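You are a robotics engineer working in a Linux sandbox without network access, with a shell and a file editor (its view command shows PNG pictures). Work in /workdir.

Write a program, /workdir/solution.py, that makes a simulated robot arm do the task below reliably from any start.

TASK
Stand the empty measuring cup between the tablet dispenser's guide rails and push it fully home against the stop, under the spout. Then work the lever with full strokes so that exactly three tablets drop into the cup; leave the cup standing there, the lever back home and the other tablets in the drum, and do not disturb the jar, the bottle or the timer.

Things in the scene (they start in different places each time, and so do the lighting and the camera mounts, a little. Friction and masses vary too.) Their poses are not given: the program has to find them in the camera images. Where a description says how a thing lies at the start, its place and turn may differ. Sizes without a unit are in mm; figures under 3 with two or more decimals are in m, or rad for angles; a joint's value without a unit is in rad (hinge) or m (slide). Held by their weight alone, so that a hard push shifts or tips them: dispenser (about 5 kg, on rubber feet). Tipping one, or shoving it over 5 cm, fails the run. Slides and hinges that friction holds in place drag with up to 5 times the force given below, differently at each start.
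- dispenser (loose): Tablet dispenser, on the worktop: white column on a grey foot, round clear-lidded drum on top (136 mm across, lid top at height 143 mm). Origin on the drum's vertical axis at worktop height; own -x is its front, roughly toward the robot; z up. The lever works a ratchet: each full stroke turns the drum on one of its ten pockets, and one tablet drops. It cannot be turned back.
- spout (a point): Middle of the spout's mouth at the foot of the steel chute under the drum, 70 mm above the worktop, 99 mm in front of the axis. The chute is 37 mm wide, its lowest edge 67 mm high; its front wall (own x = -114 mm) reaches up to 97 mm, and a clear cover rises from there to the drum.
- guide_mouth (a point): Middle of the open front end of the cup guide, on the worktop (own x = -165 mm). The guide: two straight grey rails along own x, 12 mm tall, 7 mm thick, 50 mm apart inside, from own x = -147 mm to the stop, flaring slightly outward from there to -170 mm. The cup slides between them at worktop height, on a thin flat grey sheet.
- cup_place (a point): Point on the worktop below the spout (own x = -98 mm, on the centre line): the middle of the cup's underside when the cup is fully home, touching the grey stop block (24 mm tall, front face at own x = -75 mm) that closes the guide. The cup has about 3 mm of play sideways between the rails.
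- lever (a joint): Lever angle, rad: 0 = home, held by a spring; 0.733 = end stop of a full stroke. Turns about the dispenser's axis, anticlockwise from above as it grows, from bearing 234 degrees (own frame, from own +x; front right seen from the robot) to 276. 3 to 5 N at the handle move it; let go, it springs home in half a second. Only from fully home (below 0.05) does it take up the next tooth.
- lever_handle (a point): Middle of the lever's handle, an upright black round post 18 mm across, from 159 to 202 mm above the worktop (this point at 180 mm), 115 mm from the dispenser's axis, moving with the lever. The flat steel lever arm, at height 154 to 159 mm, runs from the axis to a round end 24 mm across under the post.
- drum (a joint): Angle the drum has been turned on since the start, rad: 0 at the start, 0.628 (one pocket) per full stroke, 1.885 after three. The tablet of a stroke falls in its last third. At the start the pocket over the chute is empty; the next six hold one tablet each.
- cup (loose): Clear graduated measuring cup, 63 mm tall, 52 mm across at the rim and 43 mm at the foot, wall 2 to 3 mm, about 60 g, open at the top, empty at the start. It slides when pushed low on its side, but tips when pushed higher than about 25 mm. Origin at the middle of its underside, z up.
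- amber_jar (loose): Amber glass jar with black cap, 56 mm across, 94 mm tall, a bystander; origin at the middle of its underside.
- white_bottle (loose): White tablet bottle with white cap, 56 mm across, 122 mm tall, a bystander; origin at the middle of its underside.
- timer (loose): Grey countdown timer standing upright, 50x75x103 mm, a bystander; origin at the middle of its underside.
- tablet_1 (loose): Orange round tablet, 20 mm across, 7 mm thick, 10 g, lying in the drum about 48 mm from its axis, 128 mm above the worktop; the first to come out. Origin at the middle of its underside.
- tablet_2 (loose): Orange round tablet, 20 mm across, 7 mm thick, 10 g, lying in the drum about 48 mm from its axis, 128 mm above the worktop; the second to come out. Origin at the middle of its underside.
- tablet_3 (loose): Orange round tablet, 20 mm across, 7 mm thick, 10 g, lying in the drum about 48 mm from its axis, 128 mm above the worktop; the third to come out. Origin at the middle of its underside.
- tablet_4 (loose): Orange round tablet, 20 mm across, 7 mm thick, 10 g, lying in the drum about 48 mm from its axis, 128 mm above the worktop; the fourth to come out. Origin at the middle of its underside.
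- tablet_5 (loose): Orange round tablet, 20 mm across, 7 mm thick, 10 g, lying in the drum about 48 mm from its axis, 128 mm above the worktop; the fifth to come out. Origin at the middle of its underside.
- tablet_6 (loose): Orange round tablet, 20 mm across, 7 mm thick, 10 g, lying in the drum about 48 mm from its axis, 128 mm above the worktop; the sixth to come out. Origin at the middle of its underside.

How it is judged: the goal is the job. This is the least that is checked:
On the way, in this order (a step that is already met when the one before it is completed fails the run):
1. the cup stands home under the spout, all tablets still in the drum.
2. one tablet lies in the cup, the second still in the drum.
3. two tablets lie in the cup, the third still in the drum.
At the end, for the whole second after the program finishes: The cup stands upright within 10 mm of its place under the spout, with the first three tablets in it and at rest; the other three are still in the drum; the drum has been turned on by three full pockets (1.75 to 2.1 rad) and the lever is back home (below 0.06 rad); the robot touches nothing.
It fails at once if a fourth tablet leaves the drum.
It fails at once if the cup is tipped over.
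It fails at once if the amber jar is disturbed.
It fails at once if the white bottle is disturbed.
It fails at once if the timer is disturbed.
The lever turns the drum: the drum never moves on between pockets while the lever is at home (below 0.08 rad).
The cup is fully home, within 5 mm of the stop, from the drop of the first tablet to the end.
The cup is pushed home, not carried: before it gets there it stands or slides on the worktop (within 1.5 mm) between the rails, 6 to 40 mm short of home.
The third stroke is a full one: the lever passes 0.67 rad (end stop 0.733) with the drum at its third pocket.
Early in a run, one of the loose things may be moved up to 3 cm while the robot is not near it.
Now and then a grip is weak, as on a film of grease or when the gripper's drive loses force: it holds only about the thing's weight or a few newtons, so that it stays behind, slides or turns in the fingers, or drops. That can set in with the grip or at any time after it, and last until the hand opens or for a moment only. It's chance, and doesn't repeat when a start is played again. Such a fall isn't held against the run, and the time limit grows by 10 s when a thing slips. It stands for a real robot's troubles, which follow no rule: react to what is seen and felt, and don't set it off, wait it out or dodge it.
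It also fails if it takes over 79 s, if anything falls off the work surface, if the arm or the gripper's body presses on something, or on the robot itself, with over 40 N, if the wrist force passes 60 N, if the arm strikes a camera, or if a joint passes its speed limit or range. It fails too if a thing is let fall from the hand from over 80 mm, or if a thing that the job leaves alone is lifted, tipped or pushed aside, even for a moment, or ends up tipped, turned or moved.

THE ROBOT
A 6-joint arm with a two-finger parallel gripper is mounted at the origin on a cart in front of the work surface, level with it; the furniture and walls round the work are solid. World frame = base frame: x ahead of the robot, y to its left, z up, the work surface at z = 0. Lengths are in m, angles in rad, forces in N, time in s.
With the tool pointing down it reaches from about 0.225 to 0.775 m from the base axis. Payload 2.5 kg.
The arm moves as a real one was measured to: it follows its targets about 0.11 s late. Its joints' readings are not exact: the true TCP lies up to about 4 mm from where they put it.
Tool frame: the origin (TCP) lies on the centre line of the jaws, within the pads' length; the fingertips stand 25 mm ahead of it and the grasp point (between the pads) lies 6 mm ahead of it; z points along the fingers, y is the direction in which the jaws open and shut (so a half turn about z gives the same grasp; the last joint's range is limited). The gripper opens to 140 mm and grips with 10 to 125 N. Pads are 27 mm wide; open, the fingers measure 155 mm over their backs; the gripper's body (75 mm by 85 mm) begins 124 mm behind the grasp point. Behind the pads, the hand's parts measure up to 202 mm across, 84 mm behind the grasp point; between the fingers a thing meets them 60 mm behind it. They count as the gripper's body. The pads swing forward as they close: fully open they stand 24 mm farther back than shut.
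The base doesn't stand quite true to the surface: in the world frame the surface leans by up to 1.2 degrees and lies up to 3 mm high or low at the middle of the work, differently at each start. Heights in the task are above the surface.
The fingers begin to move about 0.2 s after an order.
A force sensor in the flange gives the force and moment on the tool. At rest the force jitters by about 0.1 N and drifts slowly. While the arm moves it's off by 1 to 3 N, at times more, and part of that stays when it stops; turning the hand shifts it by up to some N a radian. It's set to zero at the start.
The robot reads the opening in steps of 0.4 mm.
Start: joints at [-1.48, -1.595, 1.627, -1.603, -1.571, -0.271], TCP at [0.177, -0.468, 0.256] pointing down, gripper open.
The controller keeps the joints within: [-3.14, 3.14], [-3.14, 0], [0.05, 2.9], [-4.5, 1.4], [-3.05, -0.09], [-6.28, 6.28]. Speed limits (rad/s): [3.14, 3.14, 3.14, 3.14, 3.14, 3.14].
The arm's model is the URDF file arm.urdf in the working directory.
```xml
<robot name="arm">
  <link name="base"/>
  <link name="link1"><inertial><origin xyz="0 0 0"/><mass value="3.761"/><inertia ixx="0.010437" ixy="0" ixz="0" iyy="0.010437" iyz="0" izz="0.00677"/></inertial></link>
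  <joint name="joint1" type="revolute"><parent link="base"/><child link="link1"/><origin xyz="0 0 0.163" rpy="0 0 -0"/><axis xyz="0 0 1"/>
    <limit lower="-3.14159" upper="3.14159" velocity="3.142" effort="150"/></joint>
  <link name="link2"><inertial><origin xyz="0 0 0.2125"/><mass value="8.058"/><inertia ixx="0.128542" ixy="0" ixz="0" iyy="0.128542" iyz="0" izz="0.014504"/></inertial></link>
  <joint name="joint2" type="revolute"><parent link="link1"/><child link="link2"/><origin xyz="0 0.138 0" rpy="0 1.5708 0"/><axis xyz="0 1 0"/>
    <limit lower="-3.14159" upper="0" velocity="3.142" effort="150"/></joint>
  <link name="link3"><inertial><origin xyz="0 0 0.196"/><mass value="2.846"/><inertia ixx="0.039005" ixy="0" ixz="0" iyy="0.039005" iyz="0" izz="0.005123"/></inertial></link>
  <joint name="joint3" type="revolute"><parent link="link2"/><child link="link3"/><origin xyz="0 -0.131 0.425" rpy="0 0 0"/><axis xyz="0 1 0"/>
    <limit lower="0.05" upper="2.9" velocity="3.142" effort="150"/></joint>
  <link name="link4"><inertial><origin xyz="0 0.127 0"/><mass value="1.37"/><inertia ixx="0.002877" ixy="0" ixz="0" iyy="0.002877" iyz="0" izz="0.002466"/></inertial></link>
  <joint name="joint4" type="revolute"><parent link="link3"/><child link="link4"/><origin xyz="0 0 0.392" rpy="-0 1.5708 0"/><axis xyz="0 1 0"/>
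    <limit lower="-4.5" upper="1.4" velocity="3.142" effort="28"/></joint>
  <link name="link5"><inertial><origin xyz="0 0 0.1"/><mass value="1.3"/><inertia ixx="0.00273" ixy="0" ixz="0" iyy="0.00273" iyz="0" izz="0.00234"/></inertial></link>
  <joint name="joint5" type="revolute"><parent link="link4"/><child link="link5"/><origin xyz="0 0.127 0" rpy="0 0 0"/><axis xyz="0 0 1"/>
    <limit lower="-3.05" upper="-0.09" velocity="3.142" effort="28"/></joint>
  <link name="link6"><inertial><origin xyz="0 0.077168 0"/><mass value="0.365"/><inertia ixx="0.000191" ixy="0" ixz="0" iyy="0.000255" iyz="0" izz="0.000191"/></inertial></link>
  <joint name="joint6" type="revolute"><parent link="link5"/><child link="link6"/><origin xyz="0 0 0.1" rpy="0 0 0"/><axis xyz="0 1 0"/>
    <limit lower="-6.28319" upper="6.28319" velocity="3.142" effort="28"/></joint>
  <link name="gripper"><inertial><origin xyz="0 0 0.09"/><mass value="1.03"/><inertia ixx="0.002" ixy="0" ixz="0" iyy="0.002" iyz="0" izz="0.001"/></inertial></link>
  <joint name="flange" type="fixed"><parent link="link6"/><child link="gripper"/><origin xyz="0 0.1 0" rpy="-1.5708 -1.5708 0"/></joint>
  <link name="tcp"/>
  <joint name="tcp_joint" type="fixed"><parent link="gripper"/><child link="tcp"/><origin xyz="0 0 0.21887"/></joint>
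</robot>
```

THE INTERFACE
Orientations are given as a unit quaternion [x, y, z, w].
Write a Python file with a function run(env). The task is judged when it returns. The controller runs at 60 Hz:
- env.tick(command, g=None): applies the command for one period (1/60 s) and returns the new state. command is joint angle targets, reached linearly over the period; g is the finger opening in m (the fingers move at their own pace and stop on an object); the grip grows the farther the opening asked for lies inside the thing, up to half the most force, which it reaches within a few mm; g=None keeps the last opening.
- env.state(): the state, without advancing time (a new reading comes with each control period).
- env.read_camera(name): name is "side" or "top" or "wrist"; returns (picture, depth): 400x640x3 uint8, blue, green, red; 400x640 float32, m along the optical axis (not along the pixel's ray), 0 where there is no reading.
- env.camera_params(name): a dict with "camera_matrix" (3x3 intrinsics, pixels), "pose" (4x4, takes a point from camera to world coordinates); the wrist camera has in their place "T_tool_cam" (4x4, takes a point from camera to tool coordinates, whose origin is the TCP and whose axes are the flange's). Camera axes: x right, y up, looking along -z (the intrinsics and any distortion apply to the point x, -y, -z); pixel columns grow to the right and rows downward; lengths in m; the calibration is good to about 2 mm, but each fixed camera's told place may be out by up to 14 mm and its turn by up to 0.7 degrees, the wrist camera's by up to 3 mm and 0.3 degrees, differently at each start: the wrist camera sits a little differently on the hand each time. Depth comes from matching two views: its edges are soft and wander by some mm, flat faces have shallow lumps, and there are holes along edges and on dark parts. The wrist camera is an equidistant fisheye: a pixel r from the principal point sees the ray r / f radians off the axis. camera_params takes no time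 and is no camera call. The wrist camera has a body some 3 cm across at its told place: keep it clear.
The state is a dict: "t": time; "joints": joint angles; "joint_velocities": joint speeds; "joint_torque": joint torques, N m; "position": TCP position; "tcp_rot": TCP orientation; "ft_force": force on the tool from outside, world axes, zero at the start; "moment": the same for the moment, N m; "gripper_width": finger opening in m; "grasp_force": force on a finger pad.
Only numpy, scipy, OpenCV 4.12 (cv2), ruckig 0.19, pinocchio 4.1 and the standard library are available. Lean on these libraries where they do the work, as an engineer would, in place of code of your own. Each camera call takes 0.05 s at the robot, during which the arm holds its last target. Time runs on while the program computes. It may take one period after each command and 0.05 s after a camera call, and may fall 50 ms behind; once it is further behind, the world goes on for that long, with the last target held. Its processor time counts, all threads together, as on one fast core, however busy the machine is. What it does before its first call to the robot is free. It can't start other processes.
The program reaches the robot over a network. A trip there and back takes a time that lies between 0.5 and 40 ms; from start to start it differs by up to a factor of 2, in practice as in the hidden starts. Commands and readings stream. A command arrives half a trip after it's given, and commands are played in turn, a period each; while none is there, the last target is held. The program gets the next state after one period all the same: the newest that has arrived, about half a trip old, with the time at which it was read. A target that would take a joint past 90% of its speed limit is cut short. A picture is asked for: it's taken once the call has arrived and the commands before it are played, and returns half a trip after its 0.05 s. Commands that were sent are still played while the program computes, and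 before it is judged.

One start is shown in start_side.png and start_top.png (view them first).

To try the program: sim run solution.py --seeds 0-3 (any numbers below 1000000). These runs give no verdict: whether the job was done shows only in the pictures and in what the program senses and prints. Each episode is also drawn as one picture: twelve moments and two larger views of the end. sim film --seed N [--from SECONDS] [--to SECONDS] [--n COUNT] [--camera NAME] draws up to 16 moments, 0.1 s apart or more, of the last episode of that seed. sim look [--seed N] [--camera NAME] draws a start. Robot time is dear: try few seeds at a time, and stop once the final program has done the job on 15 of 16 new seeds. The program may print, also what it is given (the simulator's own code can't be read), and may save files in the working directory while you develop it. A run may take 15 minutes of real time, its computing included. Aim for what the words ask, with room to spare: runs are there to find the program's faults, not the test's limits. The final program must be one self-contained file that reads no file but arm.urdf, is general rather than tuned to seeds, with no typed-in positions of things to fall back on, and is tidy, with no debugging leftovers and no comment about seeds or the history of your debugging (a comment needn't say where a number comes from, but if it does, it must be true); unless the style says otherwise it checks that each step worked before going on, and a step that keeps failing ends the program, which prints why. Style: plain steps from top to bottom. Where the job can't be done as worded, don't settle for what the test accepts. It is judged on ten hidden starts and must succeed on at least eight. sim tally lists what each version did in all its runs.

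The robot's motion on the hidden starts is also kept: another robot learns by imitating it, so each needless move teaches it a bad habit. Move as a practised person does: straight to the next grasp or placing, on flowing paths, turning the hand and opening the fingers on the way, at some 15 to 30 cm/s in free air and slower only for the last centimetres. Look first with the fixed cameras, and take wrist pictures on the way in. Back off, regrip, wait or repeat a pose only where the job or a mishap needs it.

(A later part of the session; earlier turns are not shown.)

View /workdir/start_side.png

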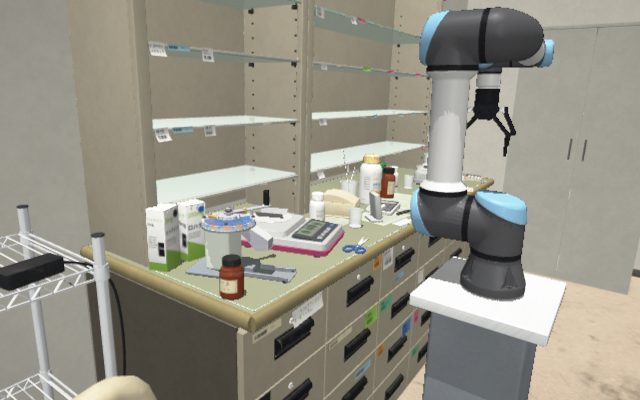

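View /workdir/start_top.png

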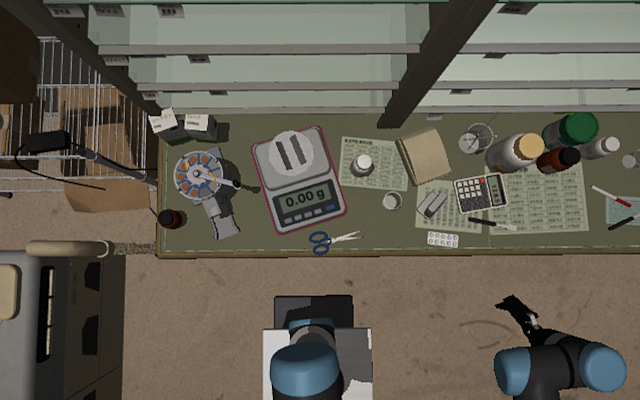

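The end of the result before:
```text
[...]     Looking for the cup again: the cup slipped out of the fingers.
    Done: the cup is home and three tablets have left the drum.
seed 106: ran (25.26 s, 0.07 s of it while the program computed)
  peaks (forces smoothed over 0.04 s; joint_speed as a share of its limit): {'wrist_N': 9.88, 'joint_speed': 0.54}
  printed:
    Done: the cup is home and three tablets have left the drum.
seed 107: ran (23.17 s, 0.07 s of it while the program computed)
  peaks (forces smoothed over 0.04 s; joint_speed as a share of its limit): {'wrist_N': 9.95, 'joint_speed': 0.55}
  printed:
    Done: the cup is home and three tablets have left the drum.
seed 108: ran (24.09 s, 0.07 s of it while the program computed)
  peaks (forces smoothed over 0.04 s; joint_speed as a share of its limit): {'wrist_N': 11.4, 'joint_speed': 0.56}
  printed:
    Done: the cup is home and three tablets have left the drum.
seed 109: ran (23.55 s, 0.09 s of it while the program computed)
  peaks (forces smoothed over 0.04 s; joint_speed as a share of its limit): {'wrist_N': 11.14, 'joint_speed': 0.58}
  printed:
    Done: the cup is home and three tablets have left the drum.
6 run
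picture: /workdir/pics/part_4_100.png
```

```bash
cd /workdir; sim film --seed 105 --from 3.5 --to 9.5 --n 16 --camera wrist; sim run solution.py --seeds 110-115 | grep -v drawn; sim tally | tail -5
```

View /workdir/pics/part_5_105.png

View /workdir/pics/part_4_100.png

```text
picture: /workdir/pics/part_5_105.png
seed 110: ran (24.81 s, 0.19 s of it while the program computed)
  peaks (forces smoothed over 0.04 s; joint_speed as a share of its limit): {'wrist_N': 12.06, 'joint_speed': 0.56}
  printed:
    Done: the cup is home and three tablets have left the drum.
seed 111: ran (23.97 s, 0.4 s of it while the program computed)
  peaks (forces smoothed over 0.04 s; joint_speed as a share of its limit): {'wrist_N': 10.3, 'joint_speed': 0.56}
  printed:
    Done: the cup is home and three tablets have left the drum.
seed 112: ran (23.58 s, 0.07 s of it while the program computed)
  peaks (forces smoothed over 0.04 s; joint_speed as a share of its limit): {'wrist_N': 10.65, 'joint_speed': 0.58}
  printed:
    Done: the cup is home and three tablets have left the drum.
seed 113: ran (22.63 s, 0.07 s of it while the program computed)
  peaks (forces smoothed over 0.04 s; joint_speed as a share of its limit): {'wrist_N': 12.16, 'joint_speed': 0.53}
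  printed:
    Done: the cup is home and three tablets have left the drum.
seed 114: ran (23.24 s, 0.07 s of it while the program computed)
  peaks (forces smoothed over 0.04 s; joint_speed as a share of its limit): {'wrist_N': 10.53, 'joint_speed': 0.53}
  printed:
    Done: the cup is home and three tablets have left the drum.
seed 115: ran (22.55 s, 0.07 s of it while the program computed)
  peaks (forces smoothed over 0.04 s; joint_speed as a share of its limit): {'wrist_N': 11.17, 'joint_speed': 0.58}
  printed:
    Done: the cup is home and three tablets have left the drum.
6 run
version 8, dev/try.py: 1 runs, on seeds 8; peak wrist force 18 N, highest fall 28 mm, largest shift of a thing to be left alone 0 mm
version 9, dev/try.py: 1 runs, on seeds 9; peak wrist force 12 N, highest fall 48 mm, largest shift of a thing to be left alone 0 mm
version 10, dev/try.py: 1 runs, on seeds 10; peak wrist force 14 N, highest fall 49 mm, largest shift of a thing to be left alone 0 mm
version 11, dev/try.py: 5 runs, on seeds 11,20,23,25,34; peak wrist force 13 N, highest fall 53 mm, largest shift of a thing to be left alone 0 mm
version 12, solution.py as it stands: 16 runs, on seeds 100-115; peak wrist force 12 N, highest fall 58 mm, largest shift of a thing to be left alone 0 mm
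```

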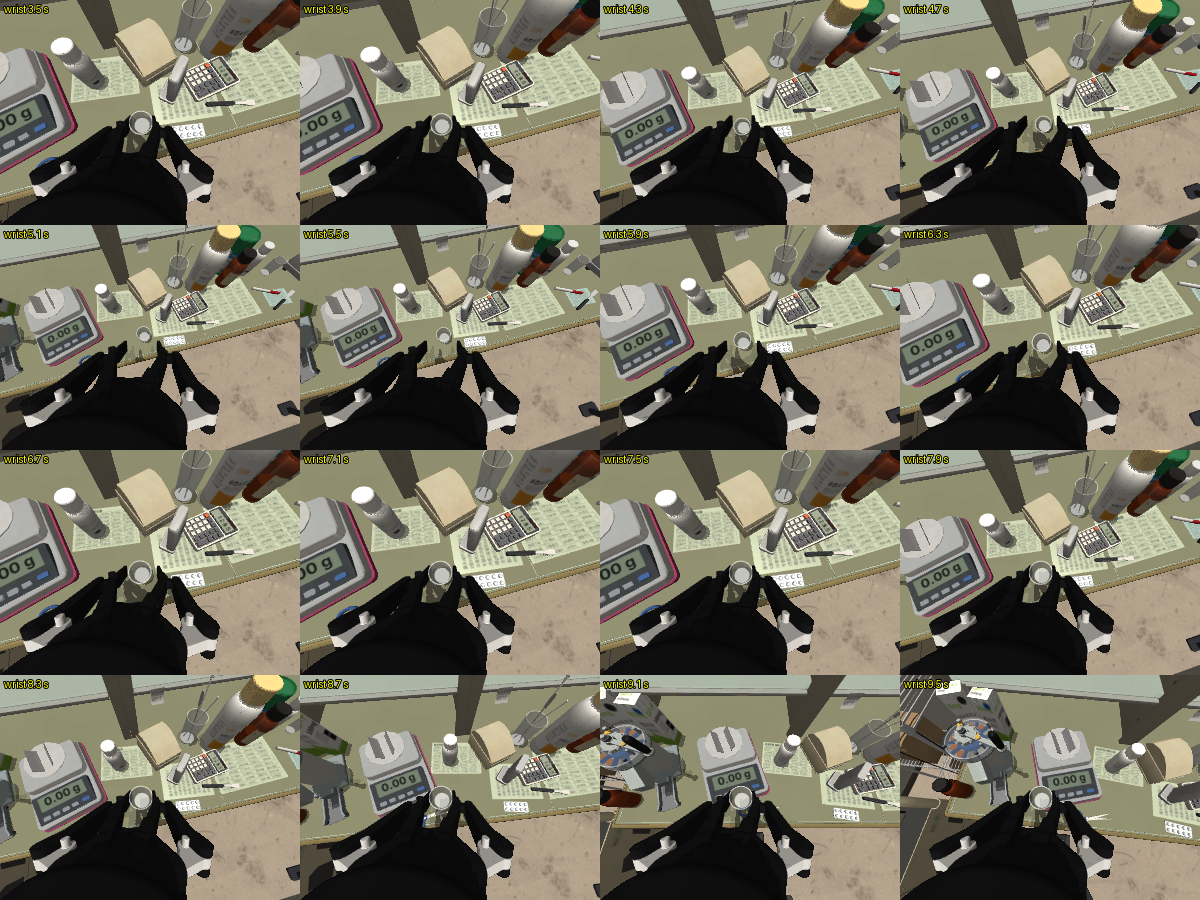

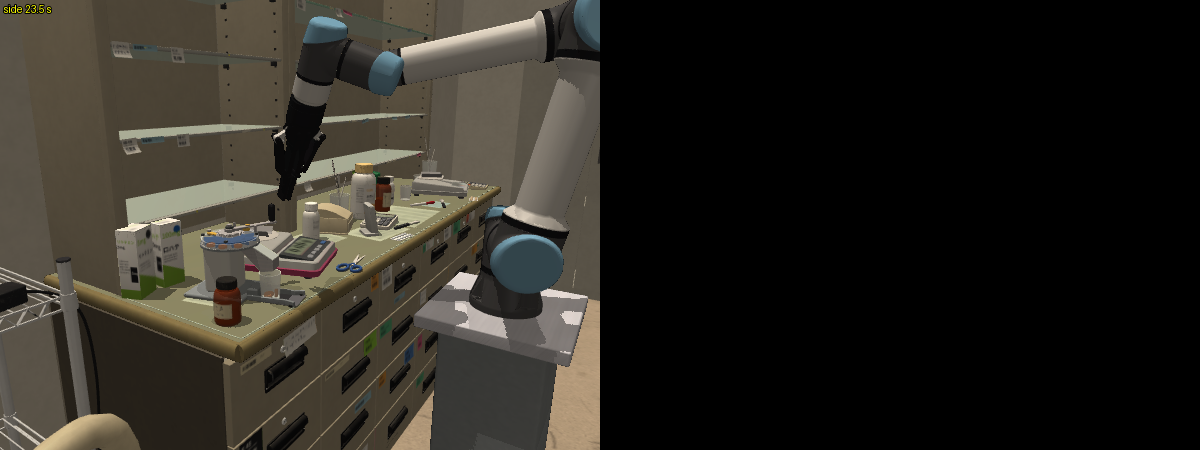

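```bash
cd /workdir; rm -f /tmp/ends.txt; for s in $(seq 100 115); do t=22.4; case $s in 105) t=27.0;; 106) t=25.1;; 110) t=24.6;; 100|103) t=24.1;; 104|108|111) t=23.8;; 101|109|112) t=23.4;; 107|114) t=23.0;; esac; echo $s $(sim film --seed $s --from $t --to $(python3 -c "print($t+0.1)") --n 1 --camera side | awk '{print $NF}') $(ls -t pics/film_*_$s.png | head -1) >> /tmp/ends.txt; done; python3 - <<'E'
import cv2,numpy as np
A=[];B=[]
for l in open('/tmp/ends.txt'):
    s,side,film=l.split()
    a=cv2.resize(cv2.imread(side)[225:325,200:320],None,fx=4,fy=4,interpolation=cv2.INTER_CUBIC)
    b=cv2.resize(cv2.imread(film)[830:980,140:320],(480,400),interpolation=cv2.INTER_CUBIC)
    for m in(a,b): cv2.putText(m,s,(5,22),0,.8,(0,255,255),2)
    A.append(a);B.append(b)
for n,o in(('a',A),('b',B)): cv2.imwrite(f'pics/{n}.png',np.vstack([np.hstack(o[i:i+4]) for i in range(0,16,4)]))
E
sim tally; grep -n "print\|seed" solution.py
```

View /workdir/pics/a.png

View /workdir/pics/b.png

```text
version 1, dev/grab.py: 8 runs, on seeds 0-7; peak wrist force 0 N, highest fall 0 mm, largest shift of a thing to be left alone 0 mm
version 2, dev/try.py: 1 runs, on seeds 0; peak wrist force 23 N, highest fall 0 mm, largest shift of a thing to be left alone 0 mm
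version 3, dev/try.py: 1 runs, on seeds 0; peak wrist force 12 N, highest fall 44 mm, largest shift of a thing to be left alone 0 mm
version 4, dev/try.py: 3 runs, on seeds 1-3; peak wrist force 66 N, highest fall 46 mm, largest shift of a thing to be left alone 0 mm
version 5, dev/try.py: 4 runs, on seeds 1,4-5,31; peak wrist force 12 N, highest fall 51 mm, largest shift of a thing to be left alone 0 mm
version 6, dev/try.py: 1 runs, on seeds 6; peak wrist force 56 N, highest fall 50 mm, largest shift of a thing to be left alone 0 mm
version 7, dev/try.py: 1 runs, on seeds 7; peak wrist force 3 N, highest fall 687 mm, largest shift of a thing to be left alone 0 mm
version 8, dev/try.py: 1 runs, on seeds 8; peak wrist force 18 N, highest fall 28 mm, largest shift of a thing to be left alone 0 mm
version 9, dev/try.py: 1 runs, on seeds 9; peak wrist force 12 N, highest fall 48 mm, largest shift of a thing to be left alone 0 mm
version 10, dev/try.py: 1 runs, on seeds 10; peak wrist force 14 N, highest fall 49 mm, largest shift of a thing to be left alone 0 mm
version 11, dev/try.py: 5 runs, on seeds 11,20,23,25,34; peak wrist force 13 N, highest fall 53 mm, largest shift of a thing to be left alone 0 mm
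version 12, solution.py as it stands: 16 runs, on seeds 100-115; peak wrist force 12 N, highest fall 58 mm, largest shift of a thing to be left alone 0 mm
529:        print("The grip is weak: taking it again.")
601:        print("The cup came down on a rail: lifting it to look again.")
649:            print(f"Looking for the cup again: {lost}.")
671:        print("The cup is not home yet: pushing again.")
726:        print("Done: the cup is home and three tablets have left the drum.")
729:        print(f"Stopped: {reason}.")
```

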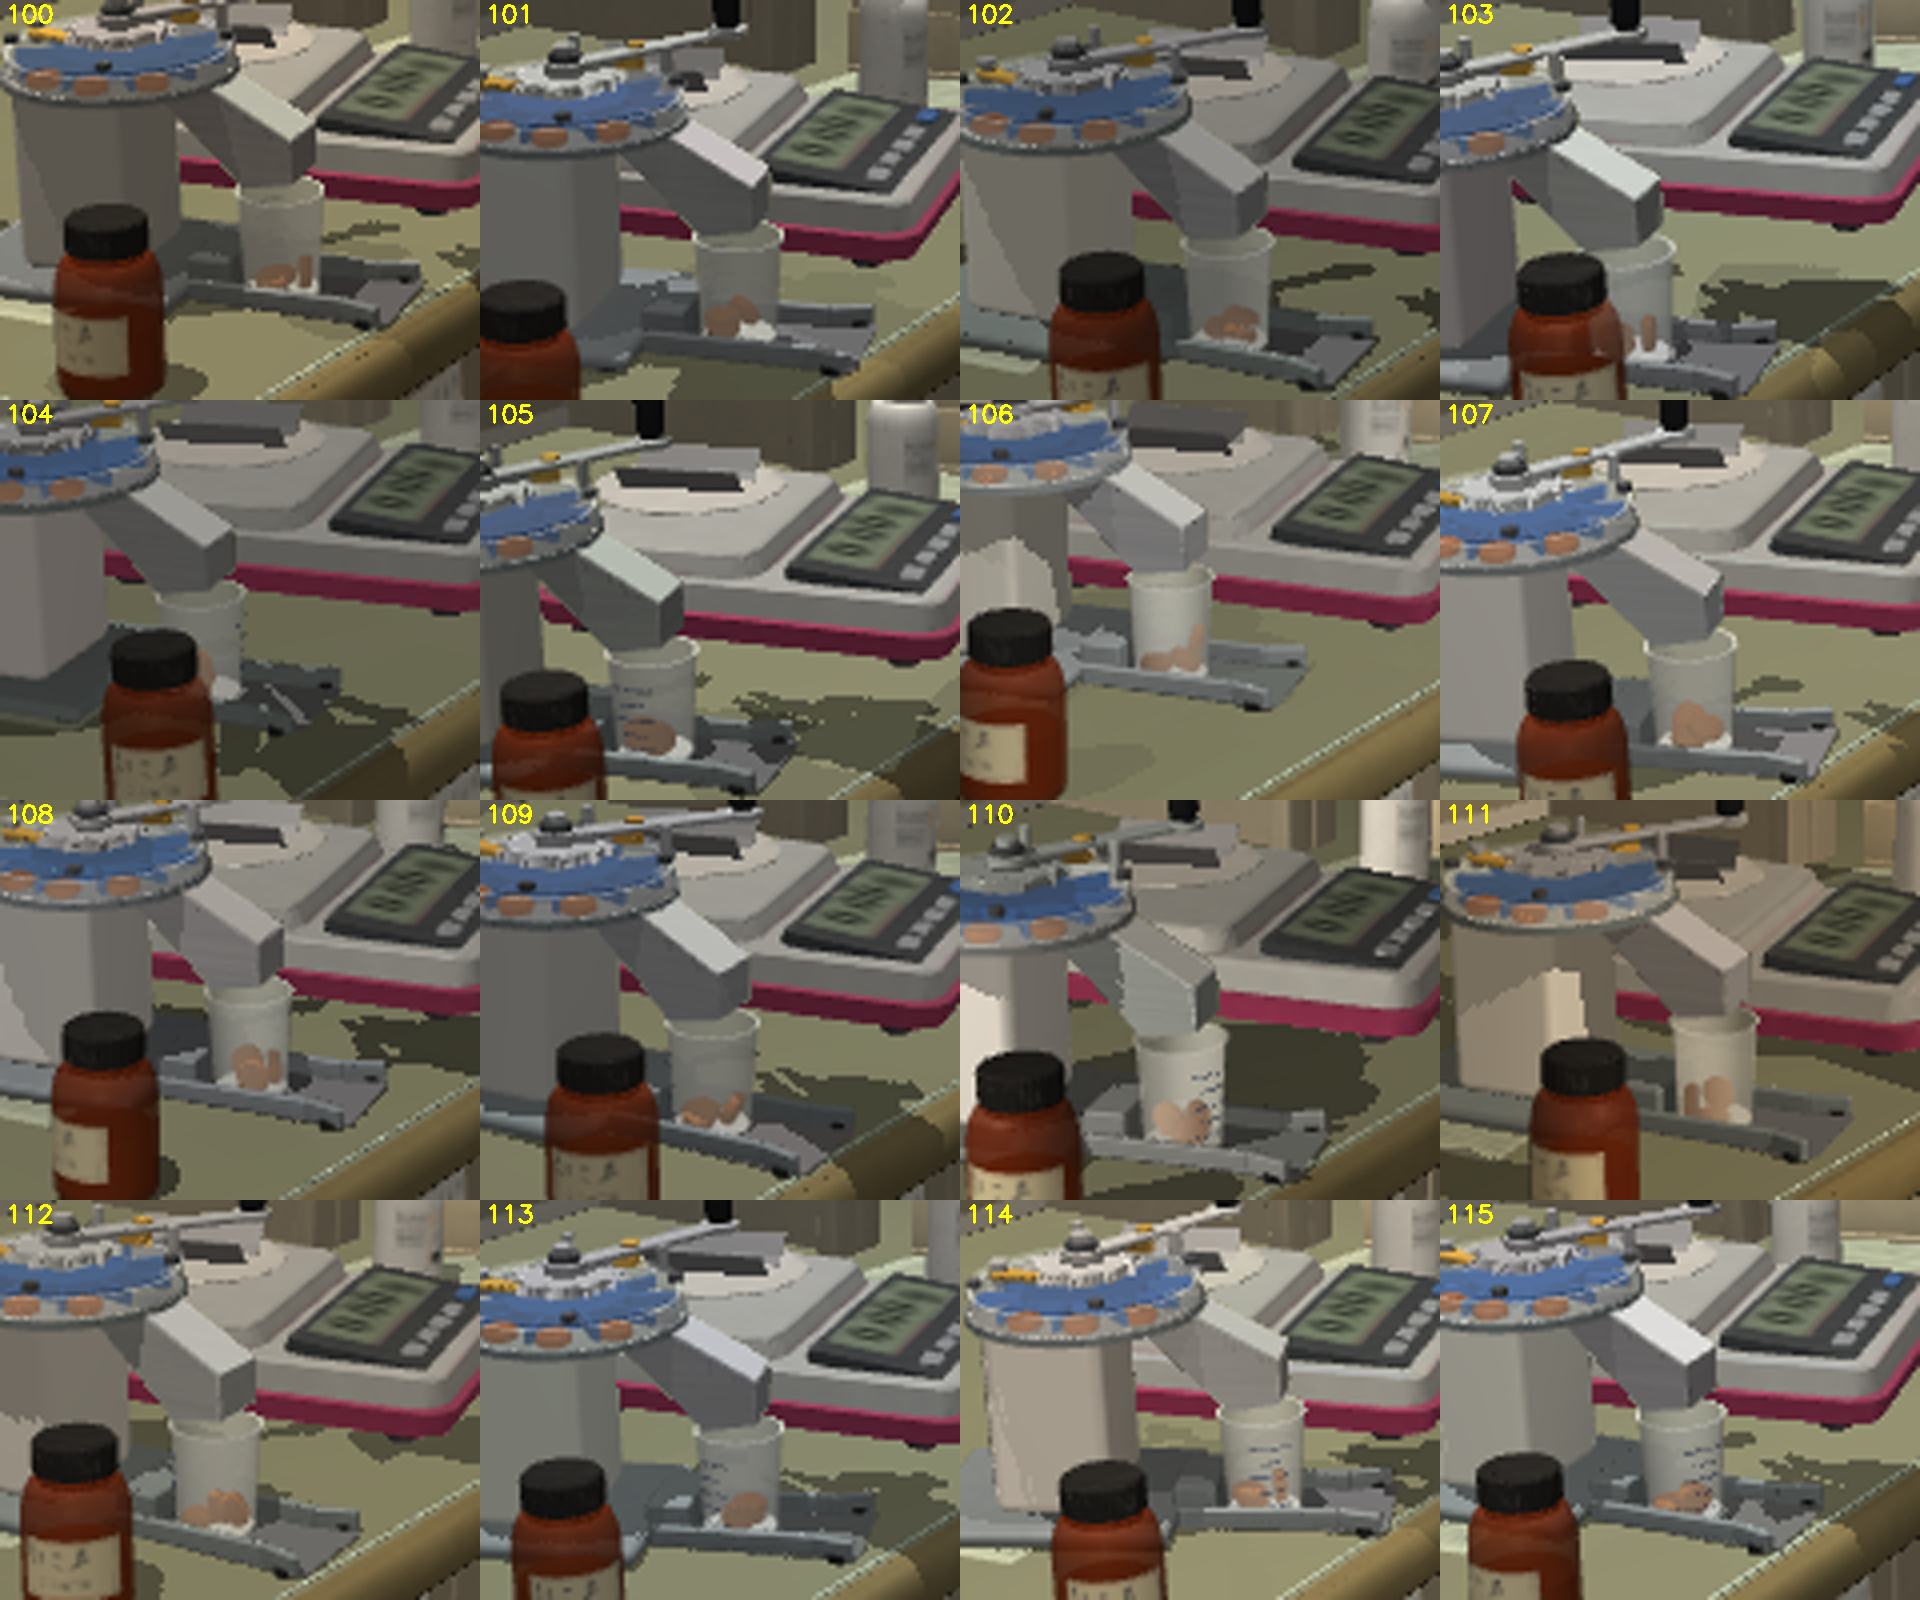

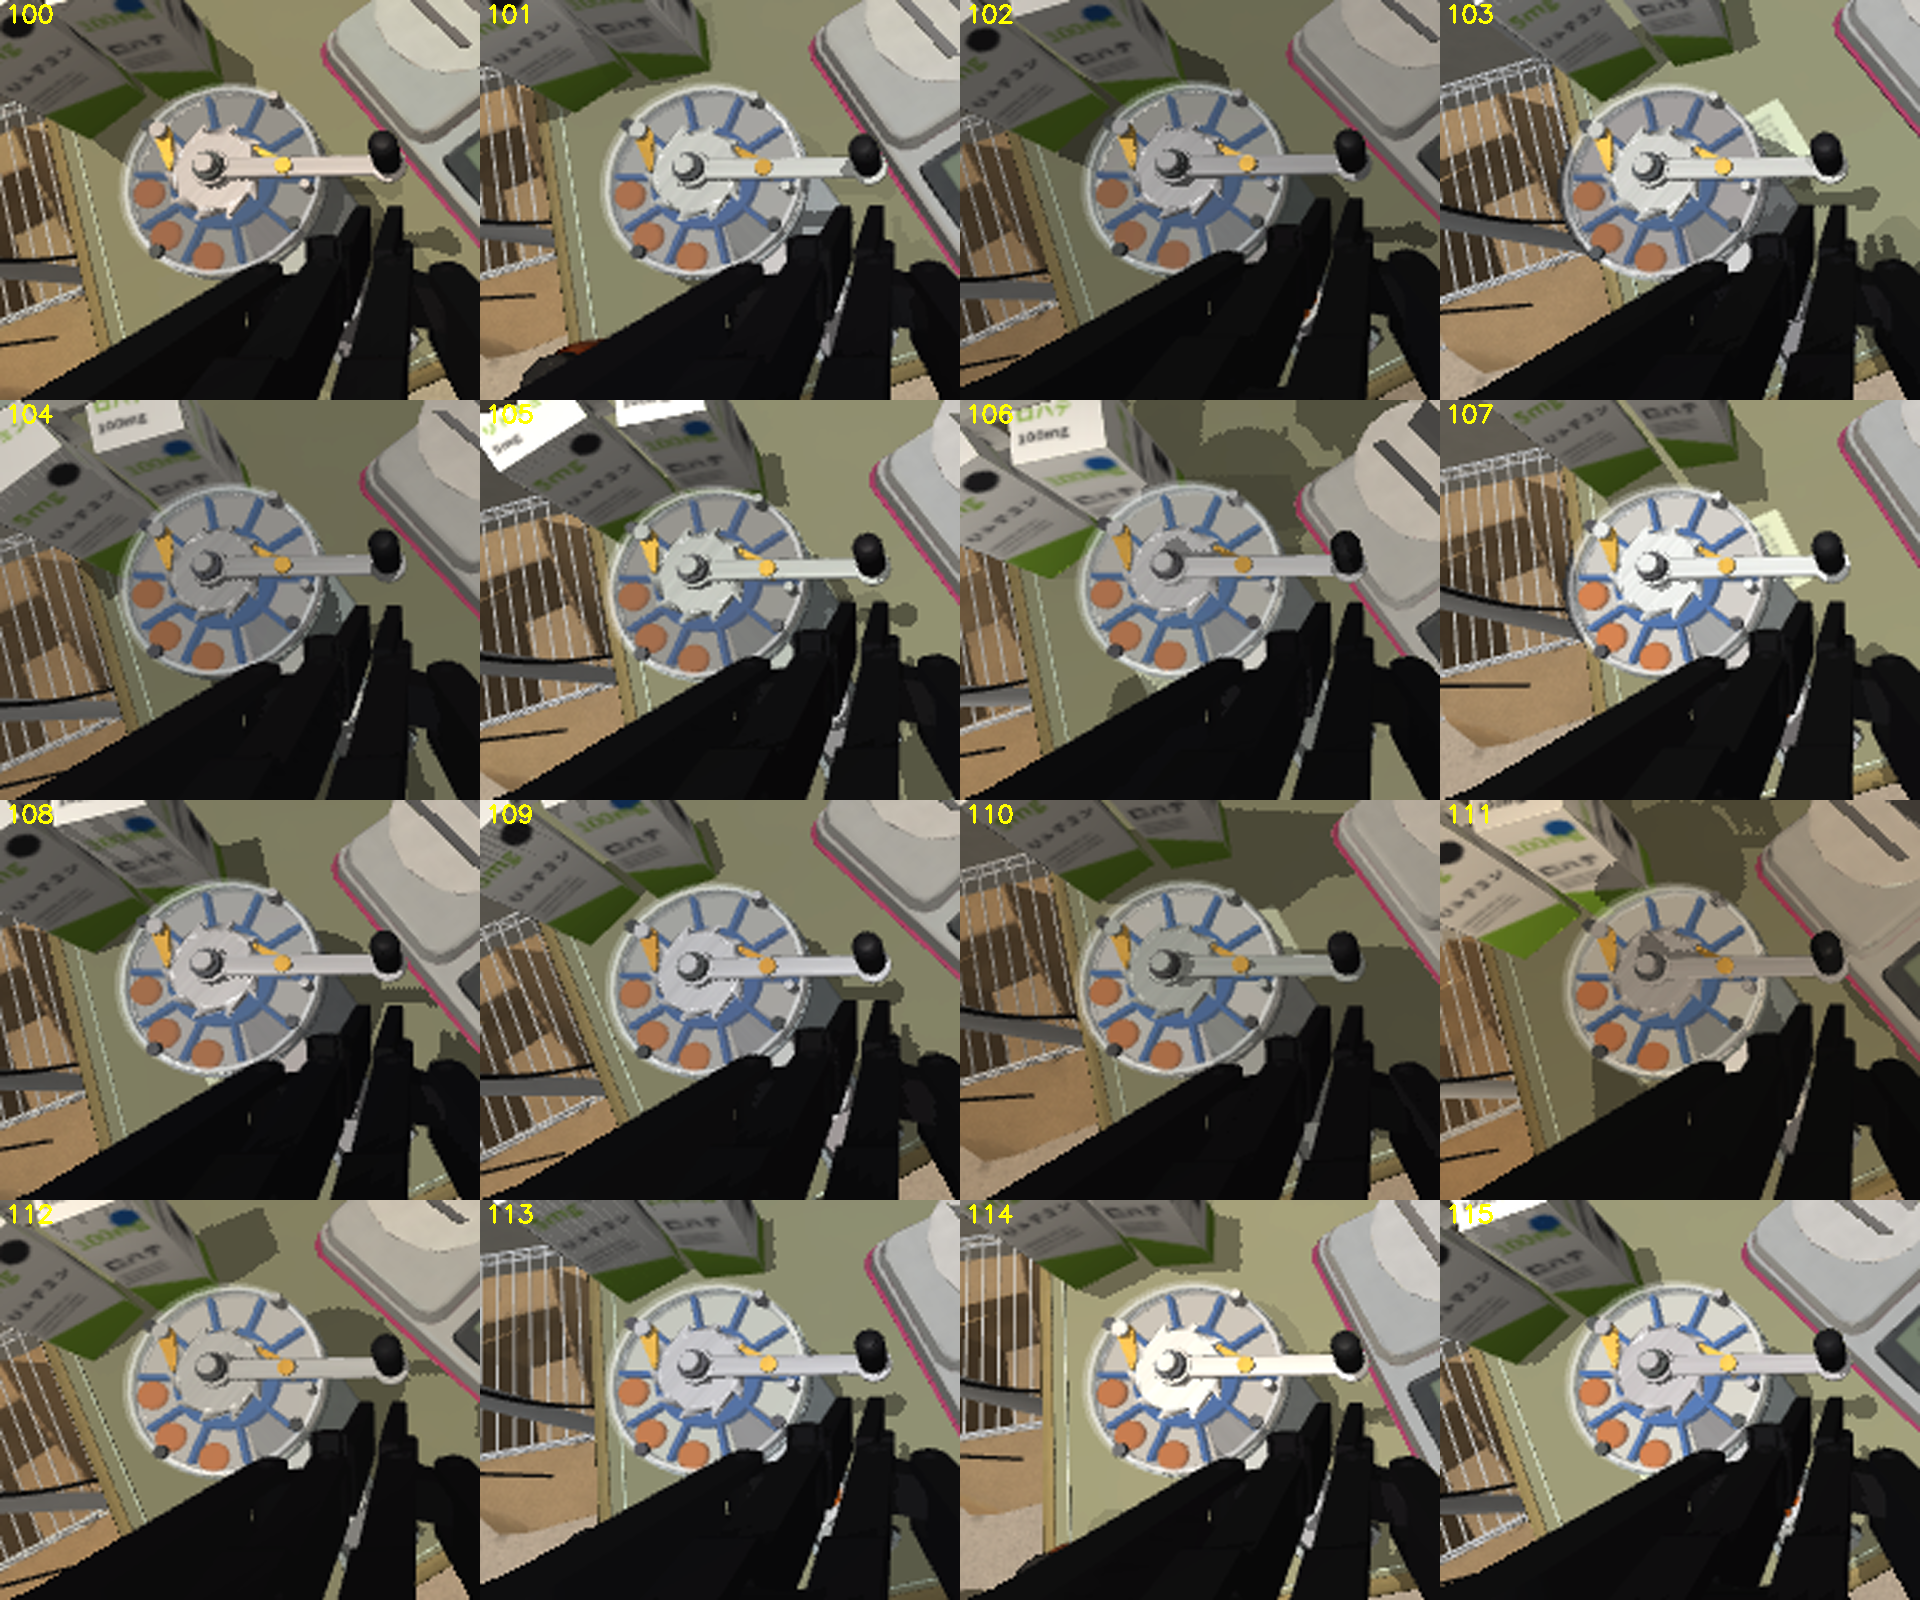

